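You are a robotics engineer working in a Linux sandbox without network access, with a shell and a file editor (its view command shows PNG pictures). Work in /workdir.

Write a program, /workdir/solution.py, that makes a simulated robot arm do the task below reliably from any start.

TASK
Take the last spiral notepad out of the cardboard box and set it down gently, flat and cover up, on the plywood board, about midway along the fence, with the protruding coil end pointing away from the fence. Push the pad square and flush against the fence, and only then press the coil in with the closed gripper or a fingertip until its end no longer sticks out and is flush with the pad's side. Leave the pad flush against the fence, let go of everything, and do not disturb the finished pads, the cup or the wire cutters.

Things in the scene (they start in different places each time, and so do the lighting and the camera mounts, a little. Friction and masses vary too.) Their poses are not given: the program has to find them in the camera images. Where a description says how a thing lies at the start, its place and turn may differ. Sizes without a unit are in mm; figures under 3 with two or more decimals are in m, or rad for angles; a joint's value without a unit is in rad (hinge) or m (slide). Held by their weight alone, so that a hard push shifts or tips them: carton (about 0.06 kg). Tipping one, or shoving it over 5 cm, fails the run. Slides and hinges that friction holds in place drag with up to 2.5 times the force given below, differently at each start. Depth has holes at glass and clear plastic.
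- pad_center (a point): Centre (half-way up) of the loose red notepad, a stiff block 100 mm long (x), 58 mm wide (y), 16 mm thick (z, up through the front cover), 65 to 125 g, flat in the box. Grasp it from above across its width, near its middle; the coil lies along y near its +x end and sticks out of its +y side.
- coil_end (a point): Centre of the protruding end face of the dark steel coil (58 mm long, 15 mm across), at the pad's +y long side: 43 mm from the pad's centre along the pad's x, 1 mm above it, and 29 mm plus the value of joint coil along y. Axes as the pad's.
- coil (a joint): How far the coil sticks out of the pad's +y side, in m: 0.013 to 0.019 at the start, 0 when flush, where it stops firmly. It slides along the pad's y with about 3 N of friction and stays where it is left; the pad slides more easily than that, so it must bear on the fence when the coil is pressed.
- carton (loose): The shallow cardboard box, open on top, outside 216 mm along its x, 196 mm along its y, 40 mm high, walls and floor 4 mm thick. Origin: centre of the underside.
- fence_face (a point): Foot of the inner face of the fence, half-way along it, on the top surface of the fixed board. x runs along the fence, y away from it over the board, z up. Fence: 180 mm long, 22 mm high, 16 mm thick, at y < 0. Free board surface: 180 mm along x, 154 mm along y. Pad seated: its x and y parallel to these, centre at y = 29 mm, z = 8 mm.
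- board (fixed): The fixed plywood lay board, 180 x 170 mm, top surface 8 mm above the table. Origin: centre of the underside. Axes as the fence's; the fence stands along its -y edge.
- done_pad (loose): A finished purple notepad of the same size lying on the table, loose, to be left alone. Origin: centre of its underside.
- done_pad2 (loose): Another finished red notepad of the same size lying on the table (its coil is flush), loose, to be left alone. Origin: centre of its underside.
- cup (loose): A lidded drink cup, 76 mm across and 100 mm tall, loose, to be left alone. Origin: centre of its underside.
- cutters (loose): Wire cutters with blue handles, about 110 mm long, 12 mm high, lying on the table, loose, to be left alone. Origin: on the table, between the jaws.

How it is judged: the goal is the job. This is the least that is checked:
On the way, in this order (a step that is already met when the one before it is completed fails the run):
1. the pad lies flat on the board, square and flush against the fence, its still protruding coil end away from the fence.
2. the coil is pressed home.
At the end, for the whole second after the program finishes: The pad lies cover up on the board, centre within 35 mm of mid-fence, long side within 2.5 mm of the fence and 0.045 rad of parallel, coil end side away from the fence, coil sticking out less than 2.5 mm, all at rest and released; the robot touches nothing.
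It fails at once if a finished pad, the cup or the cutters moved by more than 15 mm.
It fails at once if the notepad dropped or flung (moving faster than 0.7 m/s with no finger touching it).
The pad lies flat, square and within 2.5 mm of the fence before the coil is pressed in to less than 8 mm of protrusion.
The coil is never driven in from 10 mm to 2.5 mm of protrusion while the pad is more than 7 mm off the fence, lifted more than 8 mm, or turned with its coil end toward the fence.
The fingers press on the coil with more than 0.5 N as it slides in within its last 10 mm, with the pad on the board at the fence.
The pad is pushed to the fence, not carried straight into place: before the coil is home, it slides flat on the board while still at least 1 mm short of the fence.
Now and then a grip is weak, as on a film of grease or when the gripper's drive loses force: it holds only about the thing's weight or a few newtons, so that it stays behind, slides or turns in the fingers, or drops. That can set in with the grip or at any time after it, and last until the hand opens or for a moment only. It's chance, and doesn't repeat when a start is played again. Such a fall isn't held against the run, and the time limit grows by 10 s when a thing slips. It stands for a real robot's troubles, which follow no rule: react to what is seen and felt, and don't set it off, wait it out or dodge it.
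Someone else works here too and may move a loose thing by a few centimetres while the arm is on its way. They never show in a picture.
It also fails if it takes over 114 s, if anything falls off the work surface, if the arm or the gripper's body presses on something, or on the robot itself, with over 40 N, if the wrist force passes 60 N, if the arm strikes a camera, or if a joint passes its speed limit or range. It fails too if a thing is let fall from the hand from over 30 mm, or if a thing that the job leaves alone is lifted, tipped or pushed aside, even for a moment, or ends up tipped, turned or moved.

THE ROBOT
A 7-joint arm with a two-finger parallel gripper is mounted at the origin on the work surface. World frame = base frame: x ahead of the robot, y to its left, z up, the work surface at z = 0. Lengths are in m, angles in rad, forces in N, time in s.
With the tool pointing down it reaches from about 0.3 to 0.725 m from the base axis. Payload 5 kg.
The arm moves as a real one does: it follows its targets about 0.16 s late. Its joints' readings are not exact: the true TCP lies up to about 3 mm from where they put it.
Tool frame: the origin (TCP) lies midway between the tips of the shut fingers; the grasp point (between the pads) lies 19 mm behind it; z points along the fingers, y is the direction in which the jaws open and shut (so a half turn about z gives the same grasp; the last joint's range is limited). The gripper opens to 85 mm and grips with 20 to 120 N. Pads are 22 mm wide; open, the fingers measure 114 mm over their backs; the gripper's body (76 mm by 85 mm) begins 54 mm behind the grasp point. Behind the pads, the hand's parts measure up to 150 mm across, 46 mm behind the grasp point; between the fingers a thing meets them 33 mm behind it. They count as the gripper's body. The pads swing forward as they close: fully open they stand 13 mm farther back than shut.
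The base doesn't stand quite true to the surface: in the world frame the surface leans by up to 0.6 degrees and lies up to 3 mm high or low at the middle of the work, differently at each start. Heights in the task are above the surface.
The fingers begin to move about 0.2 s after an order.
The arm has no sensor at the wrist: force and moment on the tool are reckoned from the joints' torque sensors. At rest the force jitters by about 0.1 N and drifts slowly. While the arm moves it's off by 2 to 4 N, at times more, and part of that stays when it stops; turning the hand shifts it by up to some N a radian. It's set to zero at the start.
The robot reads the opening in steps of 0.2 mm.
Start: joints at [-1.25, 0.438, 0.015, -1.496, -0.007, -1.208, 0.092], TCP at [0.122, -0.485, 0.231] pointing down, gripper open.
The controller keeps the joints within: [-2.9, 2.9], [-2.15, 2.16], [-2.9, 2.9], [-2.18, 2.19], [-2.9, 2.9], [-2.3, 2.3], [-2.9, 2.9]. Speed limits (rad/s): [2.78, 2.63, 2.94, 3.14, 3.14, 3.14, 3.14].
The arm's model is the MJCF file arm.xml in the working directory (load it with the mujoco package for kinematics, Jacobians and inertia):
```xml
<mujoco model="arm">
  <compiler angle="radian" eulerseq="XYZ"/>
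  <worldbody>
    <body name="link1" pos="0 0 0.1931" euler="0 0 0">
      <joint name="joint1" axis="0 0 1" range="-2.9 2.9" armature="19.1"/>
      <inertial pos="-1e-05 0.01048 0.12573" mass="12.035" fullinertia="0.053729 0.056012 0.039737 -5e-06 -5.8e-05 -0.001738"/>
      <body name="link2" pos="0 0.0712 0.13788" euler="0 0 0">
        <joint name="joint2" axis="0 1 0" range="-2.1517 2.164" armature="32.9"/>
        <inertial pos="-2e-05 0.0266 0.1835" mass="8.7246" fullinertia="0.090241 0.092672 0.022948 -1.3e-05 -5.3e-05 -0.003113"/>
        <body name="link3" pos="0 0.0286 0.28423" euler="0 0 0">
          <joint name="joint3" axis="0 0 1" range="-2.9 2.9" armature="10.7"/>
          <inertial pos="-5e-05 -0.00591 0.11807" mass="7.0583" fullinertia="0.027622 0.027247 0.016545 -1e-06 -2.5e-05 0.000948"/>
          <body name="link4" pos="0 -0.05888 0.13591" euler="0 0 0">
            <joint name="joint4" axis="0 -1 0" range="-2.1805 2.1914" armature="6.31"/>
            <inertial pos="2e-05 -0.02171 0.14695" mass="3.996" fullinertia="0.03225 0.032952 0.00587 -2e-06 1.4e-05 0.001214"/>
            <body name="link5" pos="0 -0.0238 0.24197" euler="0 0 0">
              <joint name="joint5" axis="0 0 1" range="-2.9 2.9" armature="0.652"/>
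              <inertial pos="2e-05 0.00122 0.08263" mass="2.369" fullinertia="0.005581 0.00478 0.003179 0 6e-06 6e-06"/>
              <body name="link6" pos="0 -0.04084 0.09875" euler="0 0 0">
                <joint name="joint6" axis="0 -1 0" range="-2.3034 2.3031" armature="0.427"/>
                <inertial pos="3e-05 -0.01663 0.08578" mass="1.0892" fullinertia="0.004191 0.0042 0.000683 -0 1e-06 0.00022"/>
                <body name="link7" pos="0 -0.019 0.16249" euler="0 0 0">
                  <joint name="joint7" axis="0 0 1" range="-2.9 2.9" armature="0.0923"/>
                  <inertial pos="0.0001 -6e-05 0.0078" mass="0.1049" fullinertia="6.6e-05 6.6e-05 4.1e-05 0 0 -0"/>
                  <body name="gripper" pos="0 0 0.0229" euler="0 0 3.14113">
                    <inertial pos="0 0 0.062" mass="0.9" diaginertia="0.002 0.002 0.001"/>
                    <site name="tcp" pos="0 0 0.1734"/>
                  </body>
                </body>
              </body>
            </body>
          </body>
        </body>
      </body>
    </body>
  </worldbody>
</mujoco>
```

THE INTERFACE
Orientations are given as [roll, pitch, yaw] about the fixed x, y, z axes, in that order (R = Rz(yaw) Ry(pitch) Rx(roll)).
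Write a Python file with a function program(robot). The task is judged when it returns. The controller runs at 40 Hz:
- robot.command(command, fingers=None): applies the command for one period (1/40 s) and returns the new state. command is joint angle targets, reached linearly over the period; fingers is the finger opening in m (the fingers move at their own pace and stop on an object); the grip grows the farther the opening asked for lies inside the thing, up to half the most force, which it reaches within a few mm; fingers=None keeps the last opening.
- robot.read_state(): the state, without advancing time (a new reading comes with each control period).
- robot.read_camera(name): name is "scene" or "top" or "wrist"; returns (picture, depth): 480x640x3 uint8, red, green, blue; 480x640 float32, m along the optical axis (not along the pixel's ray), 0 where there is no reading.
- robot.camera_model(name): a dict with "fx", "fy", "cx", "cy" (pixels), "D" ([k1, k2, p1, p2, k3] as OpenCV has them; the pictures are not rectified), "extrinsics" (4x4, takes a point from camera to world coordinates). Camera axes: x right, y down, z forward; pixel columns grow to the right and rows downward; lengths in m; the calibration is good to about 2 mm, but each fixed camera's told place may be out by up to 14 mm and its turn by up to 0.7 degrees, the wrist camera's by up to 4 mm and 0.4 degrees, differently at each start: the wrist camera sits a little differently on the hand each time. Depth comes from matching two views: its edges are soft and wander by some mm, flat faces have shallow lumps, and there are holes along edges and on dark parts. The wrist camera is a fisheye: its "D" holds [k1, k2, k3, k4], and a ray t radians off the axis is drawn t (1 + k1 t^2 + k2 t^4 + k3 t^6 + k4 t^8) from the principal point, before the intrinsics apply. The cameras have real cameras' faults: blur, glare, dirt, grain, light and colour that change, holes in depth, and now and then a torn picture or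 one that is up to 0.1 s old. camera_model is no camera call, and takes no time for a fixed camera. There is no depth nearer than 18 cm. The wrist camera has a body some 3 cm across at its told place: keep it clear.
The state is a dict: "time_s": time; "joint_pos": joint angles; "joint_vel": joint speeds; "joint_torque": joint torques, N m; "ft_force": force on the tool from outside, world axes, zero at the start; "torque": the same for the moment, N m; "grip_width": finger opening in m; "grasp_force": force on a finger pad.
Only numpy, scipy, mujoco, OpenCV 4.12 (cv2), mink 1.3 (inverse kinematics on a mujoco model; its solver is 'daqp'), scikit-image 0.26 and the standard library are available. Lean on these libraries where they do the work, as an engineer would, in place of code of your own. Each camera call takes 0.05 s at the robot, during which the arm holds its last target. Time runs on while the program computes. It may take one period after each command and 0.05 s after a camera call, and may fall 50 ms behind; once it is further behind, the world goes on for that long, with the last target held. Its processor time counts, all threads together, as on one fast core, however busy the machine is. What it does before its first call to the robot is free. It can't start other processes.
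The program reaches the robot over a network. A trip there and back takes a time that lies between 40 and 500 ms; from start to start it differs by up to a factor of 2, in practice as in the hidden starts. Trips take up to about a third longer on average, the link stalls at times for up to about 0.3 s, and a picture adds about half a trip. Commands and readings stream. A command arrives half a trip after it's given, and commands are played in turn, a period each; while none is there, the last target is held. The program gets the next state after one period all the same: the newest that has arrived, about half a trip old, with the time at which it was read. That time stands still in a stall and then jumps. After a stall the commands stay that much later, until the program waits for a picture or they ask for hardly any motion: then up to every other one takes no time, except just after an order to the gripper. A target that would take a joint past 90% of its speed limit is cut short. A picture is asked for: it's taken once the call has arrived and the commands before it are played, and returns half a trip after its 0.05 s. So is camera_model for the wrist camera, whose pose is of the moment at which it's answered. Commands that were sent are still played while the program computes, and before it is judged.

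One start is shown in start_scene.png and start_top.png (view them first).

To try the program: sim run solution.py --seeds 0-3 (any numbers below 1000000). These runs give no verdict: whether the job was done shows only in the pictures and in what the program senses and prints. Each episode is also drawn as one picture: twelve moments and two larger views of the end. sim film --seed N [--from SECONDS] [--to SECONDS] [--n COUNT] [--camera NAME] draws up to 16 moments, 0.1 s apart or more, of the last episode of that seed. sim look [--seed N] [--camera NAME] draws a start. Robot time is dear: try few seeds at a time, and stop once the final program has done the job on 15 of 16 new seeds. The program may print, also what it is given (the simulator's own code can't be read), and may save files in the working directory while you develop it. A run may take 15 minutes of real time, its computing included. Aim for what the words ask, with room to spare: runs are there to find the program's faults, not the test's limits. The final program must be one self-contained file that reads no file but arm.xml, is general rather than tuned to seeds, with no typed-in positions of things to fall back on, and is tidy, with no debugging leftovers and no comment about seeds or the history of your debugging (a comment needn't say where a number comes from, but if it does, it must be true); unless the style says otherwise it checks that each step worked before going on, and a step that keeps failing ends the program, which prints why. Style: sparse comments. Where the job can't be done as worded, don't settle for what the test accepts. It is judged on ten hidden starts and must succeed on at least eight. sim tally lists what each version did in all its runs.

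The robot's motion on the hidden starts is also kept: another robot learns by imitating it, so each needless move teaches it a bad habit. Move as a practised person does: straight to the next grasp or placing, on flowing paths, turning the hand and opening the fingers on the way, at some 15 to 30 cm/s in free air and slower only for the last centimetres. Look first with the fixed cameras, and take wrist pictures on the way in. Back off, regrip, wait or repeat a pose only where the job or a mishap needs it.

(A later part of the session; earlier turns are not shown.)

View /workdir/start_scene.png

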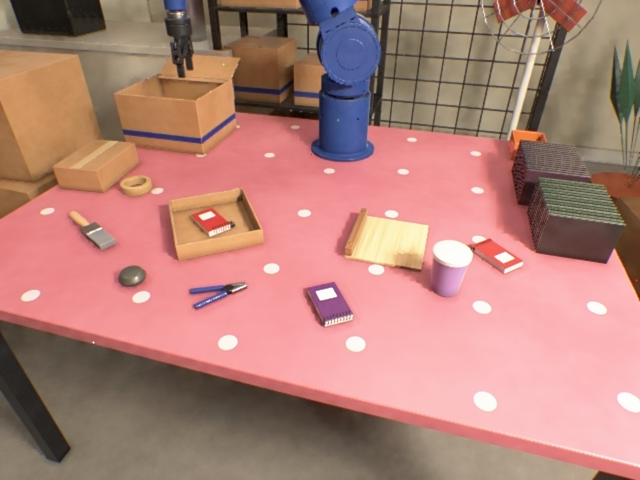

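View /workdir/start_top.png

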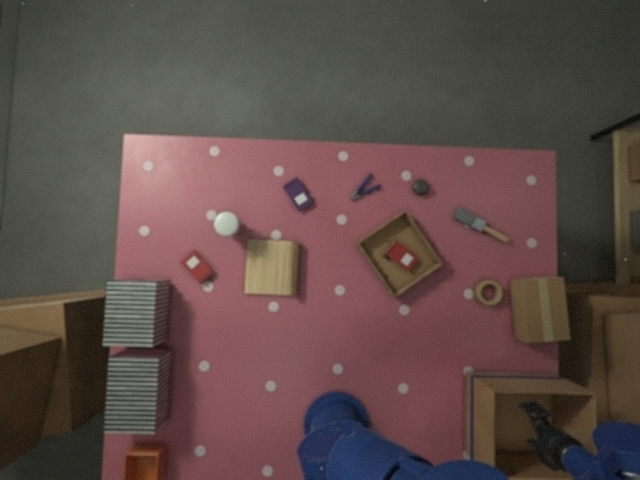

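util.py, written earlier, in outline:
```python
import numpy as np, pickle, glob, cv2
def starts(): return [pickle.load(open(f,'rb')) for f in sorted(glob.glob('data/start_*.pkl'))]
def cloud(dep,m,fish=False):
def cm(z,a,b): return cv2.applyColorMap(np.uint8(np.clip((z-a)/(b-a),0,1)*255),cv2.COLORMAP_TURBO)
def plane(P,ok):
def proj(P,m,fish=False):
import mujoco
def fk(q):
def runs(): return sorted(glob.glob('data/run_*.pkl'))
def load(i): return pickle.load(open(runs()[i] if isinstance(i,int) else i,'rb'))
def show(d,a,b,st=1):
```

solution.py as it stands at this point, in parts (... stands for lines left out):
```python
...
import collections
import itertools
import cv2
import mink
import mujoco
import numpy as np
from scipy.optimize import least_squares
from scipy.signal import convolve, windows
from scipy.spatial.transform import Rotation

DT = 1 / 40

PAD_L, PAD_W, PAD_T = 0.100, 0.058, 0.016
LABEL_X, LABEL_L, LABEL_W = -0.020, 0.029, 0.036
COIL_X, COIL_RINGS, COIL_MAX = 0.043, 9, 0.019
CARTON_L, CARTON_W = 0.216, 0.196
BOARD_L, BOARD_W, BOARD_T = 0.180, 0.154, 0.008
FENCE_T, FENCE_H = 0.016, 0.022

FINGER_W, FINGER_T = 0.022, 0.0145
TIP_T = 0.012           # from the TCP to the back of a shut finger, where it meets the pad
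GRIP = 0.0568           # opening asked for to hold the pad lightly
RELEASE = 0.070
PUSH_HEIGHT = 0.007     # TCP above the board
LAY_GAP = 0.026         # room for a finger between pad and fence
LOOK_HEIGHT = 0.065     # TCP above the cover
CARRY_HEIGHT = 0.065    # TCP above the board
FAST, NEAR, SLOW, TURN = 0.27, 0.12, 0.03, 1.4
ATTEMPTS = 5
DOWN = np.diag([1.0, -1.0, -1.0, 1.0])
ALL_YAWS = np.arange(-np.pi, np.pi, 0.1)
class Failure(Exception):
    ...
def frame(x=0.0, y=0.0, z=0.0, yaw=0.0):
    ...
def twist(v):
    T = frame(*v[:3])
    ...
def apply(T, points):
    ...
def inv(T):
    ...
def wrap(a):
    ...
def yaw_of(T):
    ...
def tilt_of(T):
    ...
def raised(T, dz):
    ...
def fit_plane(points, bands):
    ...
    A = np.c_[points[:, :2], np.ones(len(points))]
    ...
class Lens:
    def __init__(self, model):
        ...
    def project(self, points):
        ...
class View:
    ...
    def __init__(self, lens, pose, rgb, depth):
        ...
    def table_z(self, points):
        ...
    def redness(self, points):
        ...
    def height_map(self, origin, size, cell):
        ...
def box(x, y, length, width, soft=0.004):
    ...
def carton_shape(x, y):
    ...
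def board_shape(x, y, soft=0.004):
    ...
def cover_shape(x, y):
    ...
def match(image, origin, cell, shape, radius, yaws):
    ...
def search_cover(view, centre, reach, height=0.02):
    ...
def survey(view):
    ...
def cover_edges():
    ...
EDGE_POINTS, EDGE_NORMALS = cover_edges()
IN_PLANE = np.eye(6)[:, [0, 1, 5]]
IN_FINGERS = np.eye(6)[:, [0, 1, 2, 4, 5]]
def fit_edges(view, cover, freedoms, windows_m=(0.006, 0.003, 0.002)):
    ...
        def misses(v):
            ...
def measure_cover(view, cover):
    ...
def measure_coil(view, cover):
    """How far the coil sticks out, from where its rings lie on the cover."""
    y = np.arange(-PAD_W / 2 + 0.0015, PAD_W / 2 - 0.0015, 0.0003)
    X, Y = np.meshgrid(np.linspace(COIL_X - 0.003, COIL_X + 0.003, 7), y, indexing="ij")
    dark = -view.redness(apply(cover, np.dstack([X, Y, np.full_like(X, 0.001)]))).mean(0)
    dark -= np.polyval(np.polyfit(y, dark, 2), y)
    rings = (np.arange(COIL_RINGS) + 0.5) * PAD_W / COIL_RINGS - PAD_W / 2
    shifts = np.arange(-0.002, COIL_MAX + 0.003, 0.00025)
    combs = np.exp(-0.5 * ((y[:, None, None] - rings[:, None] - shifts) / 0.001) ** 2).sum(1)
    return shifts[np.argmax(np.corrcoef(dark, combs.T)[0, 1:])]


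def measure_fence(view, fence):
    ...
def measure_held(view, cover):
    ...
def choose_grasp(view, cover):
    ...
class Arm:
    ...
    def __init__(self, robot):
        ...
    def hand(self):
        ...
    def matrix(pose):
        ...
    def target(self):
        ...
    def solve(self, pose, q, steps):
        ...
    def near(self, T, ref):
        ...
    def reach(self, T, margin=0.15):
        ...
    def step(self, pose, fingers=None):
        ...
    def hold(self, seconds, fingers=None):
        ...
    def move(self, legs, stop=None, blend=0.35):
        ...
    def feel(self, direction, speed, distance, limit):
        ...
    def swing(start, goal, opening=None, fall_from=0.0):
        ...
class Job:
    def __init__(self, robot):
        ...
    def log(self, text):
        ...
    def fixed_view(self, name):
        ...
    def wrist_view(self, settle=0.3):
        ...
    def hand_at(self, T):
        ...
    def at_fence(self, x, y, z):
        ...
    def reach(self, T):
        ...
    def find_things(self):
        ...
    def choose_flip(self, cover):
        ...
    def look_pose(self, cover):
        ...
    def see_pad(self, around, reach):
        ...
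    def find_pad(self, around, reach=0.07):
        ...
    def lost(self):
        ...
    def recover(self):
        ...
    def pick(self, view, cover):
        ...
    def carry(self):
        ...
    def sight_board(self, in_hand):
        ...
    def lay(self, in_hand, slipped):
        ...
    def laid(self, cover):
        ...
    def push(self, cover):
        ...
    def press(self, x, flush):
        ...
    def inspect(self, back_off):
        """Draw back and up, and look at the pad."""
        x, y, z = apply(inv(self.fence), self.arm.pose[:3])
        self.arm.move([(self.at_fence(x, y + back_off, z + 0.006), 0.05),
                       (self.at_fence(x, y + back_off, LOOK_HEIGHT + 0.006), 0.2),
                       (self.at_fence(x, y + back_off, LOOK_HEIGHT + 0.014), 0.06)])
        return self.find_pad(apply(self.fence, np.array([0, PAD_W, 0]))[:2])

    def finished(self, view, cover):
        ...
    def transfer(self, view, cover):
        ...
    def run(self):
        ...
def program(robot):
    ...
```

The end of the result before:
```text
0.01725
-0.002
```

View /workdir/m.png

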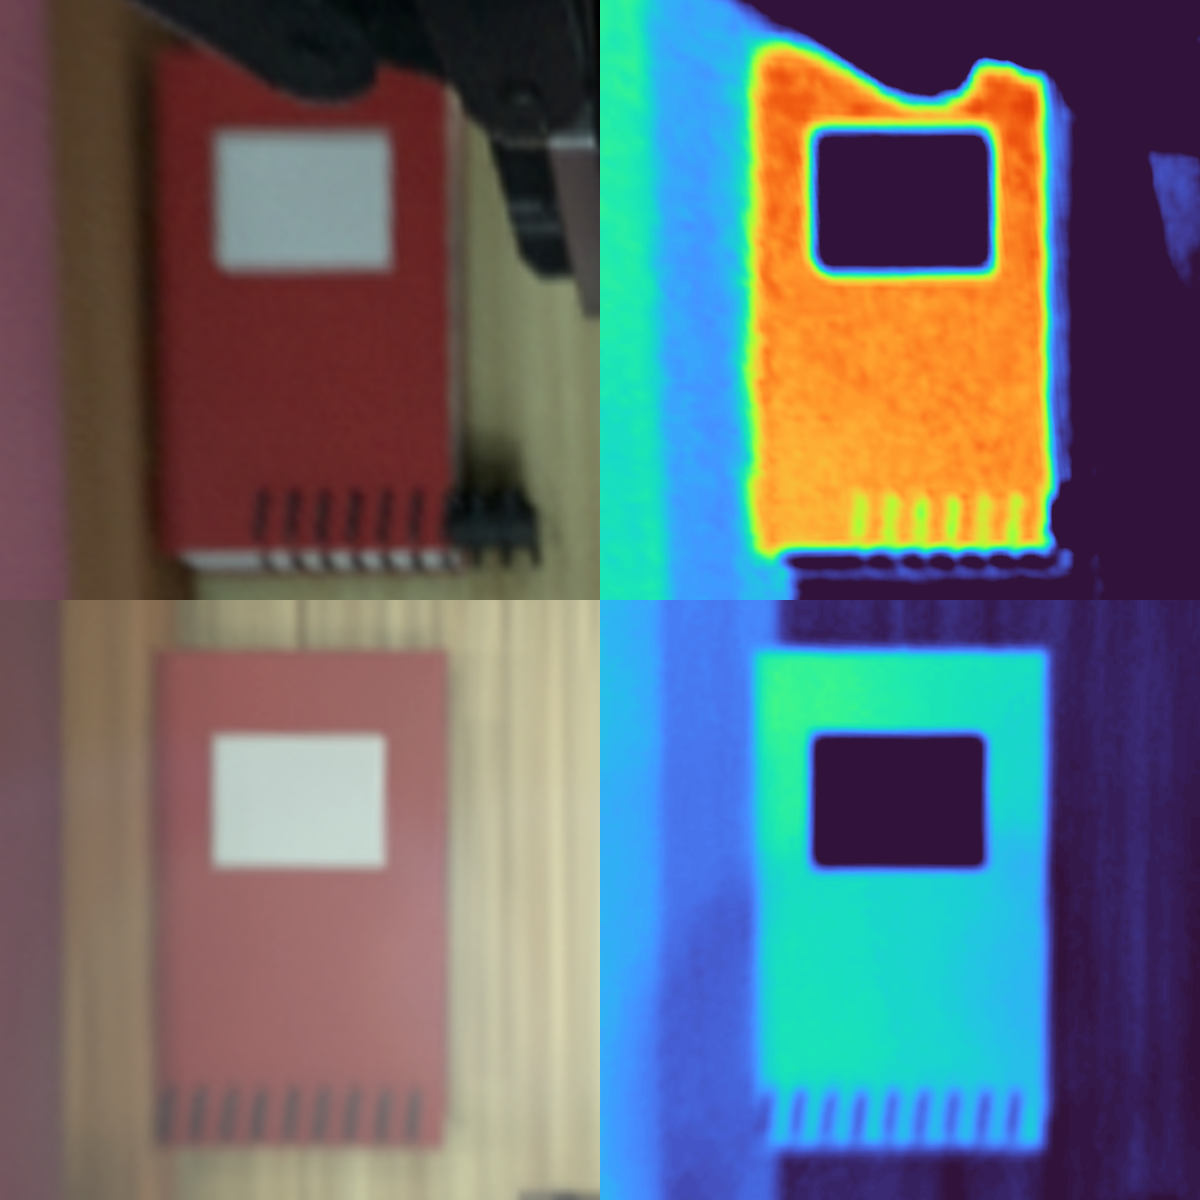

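```bash
cd /workdir; python - <<'E'
s=open('solution.py').read()
s=s.replace("COIL_X, COIL_RINGS, COIL_MAX = 0.043, 9, 0.019","COIL_X, COIL_MAX = 0.043, 0.019\nRINGS = -0.0275 + 0.00625 * np.arange(9)    # across the cover, with the coil home")
s=s.replace("    rings = (np.arange(COIL_RINGS) + 0.5) * PAD_W / COIL_RINGS - PAD_W / 2\n","").replace("rings[:, None]","RINGS[:, None]")
s=s.replace("self.at_fence(x, y + back_off, LOOK_HEIGHT","self.at_fence(x / 2, y + back_off, LOOK_HEIGHT")
open('solution.py','w').write(s)
E
cat solution.py rec.py > dev.py; sim run dev.py --seeds 0-3
```

```text
seed 0: ran (20.94 s, 0.41 s of it while the program computed)
  peaks (forces smoothed over 0.04 s; joint_speed as a share of its limit): {'wrist_N': 29.61, 'joint_speed': 0.46}
  printed:
      5.3 s  DBG moved [-10.4   0.7   4.4] coil 0.0148 flip 0.0 v 0.006
      9.4 s  DBG held [-0.3 -1.1  0. ] 0.000 v 0.011
     11.2 s  the pad is on the board
     11.2 s  DBG dz 1.5
     15.1 s  the push ends +0.7 mm from where the fence should stop it
     19.4 s  seen: -1.5 mm along the fence, gap -1.9 mm, skew +0.024 rad, coil out 1.5 mm
     19.4 s  done
    data/run_1799216494005978793.pkl
seed 1: ran (37.97 s, 0.65 s of it while the program computed)
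  peaks (forces smoothed over 0.04 s; joint_speed as a share of its limit): {'wrist_N': 28.16, 'joint_speed': 0.21}
  printed:
      4.5 s  DBG moved [  7.4 -15.7   0.3] coil 0.0190 flip 0.0 v 0.006
      9.4 s  DBG held [-0.3  2.7  0. ] 0.000 v 0.012
     11.8 s  the pad is on the board
     11.8 s  DBG dz 0.5
     15.9 s  the push ends -0.8 mm from where the fence should stop it
     20.2 s  seen: -2.2 mm along the fence, gap -2.4 mm, skew +0.037 rad, coil out 1.7 mm
     24.2 s  the push ends -2.8 mm from where the fence should stop it
     28.5 s  seen: -1.9 mm along the fence, gap -1.0 mm, skew +0.031 rad, coil out 1.3 mm
     32.1 s  the push ends -2.0 mm from where the fence should stop it
     36.4 s  seen: -2.6 mm along the fence, gap -1.4 mm, skew +0.030 rad, coil out 1.3 mm
     36.4 s  done
    data/run_1799216507787870435.pkl
seed 2: ran (22.38 s, 0.34 s of it while the program computed)
  peaks (forces smoothed over 0.04 s; joint_speed as a share of its limit): {'wrist_N': 30.98, 'joint_speed': 0.29}
  printed:
      5.3 s  DBG moved [-15.4  -0.1  -1.1] coil 0.0175 flip 3.1 v 0.006
     10.9 s  DBG held [ 0.3  0.4 -0. ] 0.000 v 0.006
     12.8 s  the pad is on the board
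     12.8 s  DBG dz 1.2
     16.5 s  the push ends +1.6 mm from where the fence should stop it
     20.8 s  seen: +1.9 mm along the fence, gap -1.0 mm, skew -0.006 rad, coil out 0.5 mm
     20.8 s  done
    data/run_1799216494663659262.pkl
seed 3: ran (51.97 s, 0.71 s of it while the program computed)
  peaks (forces smoothed over 0.04 s; joint_speed as a share of its limit): {'wrist_N': 33.07, 'joint_speed': 0.45}
  printed:
      4.1 s  DBG moved [ 0.5  8.4 -3.3] coil 0.0175 flip 0.0 v 0.008
      9.1 s  DBG held [ 0.9 -0.   0. ] 0.000 v 0.029
     10.7 s  the pad is on the board
     10.7 s  DBG dz 2.6
     14.1 s  the push ends +1.6 mm from where the fence should stop it
     18.3 s  seen: -2.0 mm along the fence, gap -1.1 mm, skew +0.018 rad, coil out 2.5 mm
     22.2 s  the push ends -2.7 mm from where the fence should stop it
     26.4 s  seen: -3.5 mm along the fence, gap -1.3 mm, skew +0.017 rad, coil out 2.8 mm
     30.1 s  the push ends -2.2 mm from where the fence should stop it
     34.3 s  seen: -6.1 mm along the fence, gap -1.3 mm, skew +0.021 rad, coil out 2.5 mm
     38.1 s  the push ends -2.5 mm from where the fence should stop it
     42.4 s  seen: -7.6 mm along the fence, gap -1.2 mm, skew +0.015 rad, coil out 2.8 mm
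     46.2 s  the push ends -2.4 mm from where the fence should stop it
     50.4 s  seen: -8.4 mm along the fence, gap -1.5 mm, skew +0.021 rad, coil out 2.3 mm
    Stopped: the job is not done after 5 attempts
    data/run_1799216522082482870.pkl
seed 0 drawn, picture: /workdir/pics/film_21_0.png
seed 1 drawn, picture: /workdir/pics/film_21_1.png
seed 2 drawn, picture: /workdir/pics/film_21_2.png
seed 3 drawn, picture: /workdir/pics/film_21_3.png
4 run
```

```bash
cd /workdir; cat > t6.py <<'E'
from util import *
import solution as S, sys
R=[]
for k in map(int,sys.argv[1:]):
  d=load(k);W=list(wviews(d));L=S.Lens(W[0][2])
  m=d['models']['top'][0];c0,f0=S.survey(S.View(S.Lens(m),m['extrinsics'],*d['pics'][0][1:3]))
  f=S.measure_fence(S.View(L,W[1][2]['extrinsics'],*W[1][:2]),f0)
  im,dep,m,T,st=W[2];V=S.View(L,m['extrinsics'],im,dep)
  c=S.measure_cover(V,S.search_cover(V,T[:2,3],.1)[1]);p=S.inv(f)@c;f2=S.measure_fence(V,f);p2=S.inv(f2)@c
  print(k,S.measure_coil(V,c),p[:3,3]*1e3,S.yaw_of(p),p2[:3,3]*1e3,S.yaw_of(p2))
  X,Y=np.mgrid[0.01:.07:.0001,-.045:.045:.0001]
  P=S.apply(c,np.stack([X,Y,0*X],-1));o=cv2.remap(im,proj(P,m,True),None,cv2.INTER_CUBIC)[...,::-1].astype(float)
  o=np.uint8(255*np.clip(o/np.percentile(o,99),0,1)**.8).copy()
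  for y in (160,740): cv2.line(o,(y,0),(y,200),(0,255,0))
  R.append(o)
cv2.imwrite('m.png',np.vstack([np.hstack(R[i:i+2]) for i in range(0,len(R),2)]))
E
python t6.py 5 6 7 8
```

View /workdir/m.png

```text
5 0.0015 [ 0.4367 31.036  17.4767] 0.0018799423382972285 [-1.5884 27.1148 15.7688] 0.023091640206344223
6 0.0007499999999999998 [ 1.8647 30.9395 16.5311] 0.0013752226489306847 [ 1.7664 27.9226 15.774 ] -0.006954814345282352
7 0.0017499999999999998 [-2.0691 28.5957 16.601 ] 0.00425340183329181 [-2.0848 26.6263 16.012 ] 0.037460858893860194
8 0.0025000000000000005 [-0.9761 31.1991 18.4074] -0.00886525921164629 [-2.0606 27.9302 15.8414] 0.019161791198424927
```

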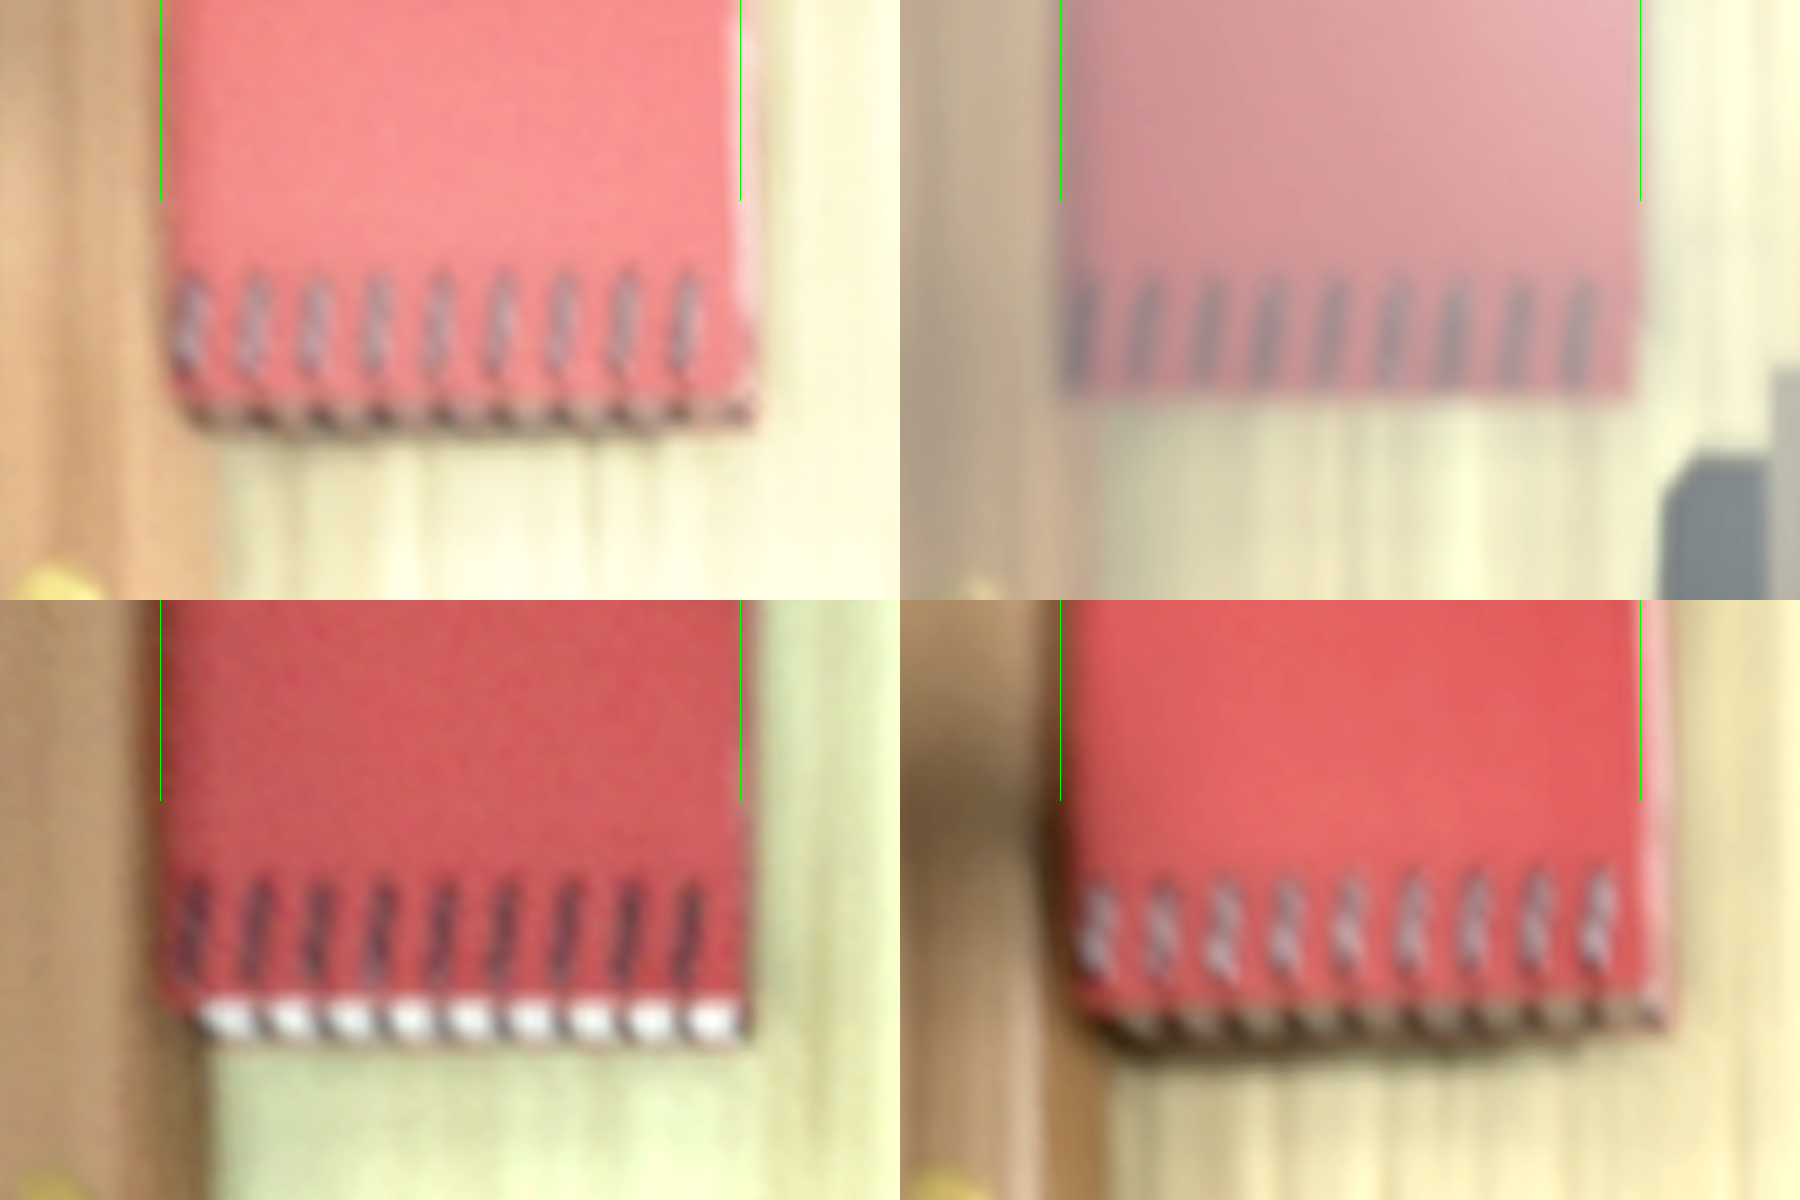

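```bash
cd /workdir; cat > t7.py <<'E'
from util import *
import solution as S, sys
R=[]
for k in (5,6,7,8):
  d=load(k);W=list(wviews(d));L=S.Lens(W[0][2])
  m=d['models']['top'][0];c0,f0=S.survey(S.View(S.Lens(m),m['extrinsics'],*d['pics'][0][1:3]))
  Vs=[S.View(L,w[2]['extrinsics'],*w[:2]) for w in W[:3]]
  f=S.measure_fence(Vs[1],f0);r=[]
  for V in Vs[1:]:
    p=S.apply(S.inv(f),V.points);im=np.full((450,900,3),255,np.uint8)
    for sel,col in ((abs(p[:,0])<.045,(255,0,0)),((abs(p[:,0])>.056)&(abs(p[:,0])<.084),(0,0,255))):
      for q in p[sel&(abs(p[:,1])<.03)]: cv2.circle(im,(int(450+q[1]*15e3),int(400-q[2]*15e3)),1,col)
    cv2.rectangle(im,(450-240,400-330),(450,400),(0,160,0));r.append(im)
  R.append(np.hstack(r))
cv2.imwrite('m.png',np.vstack(R))
E
python t7.py
```

View /workdir/m.png

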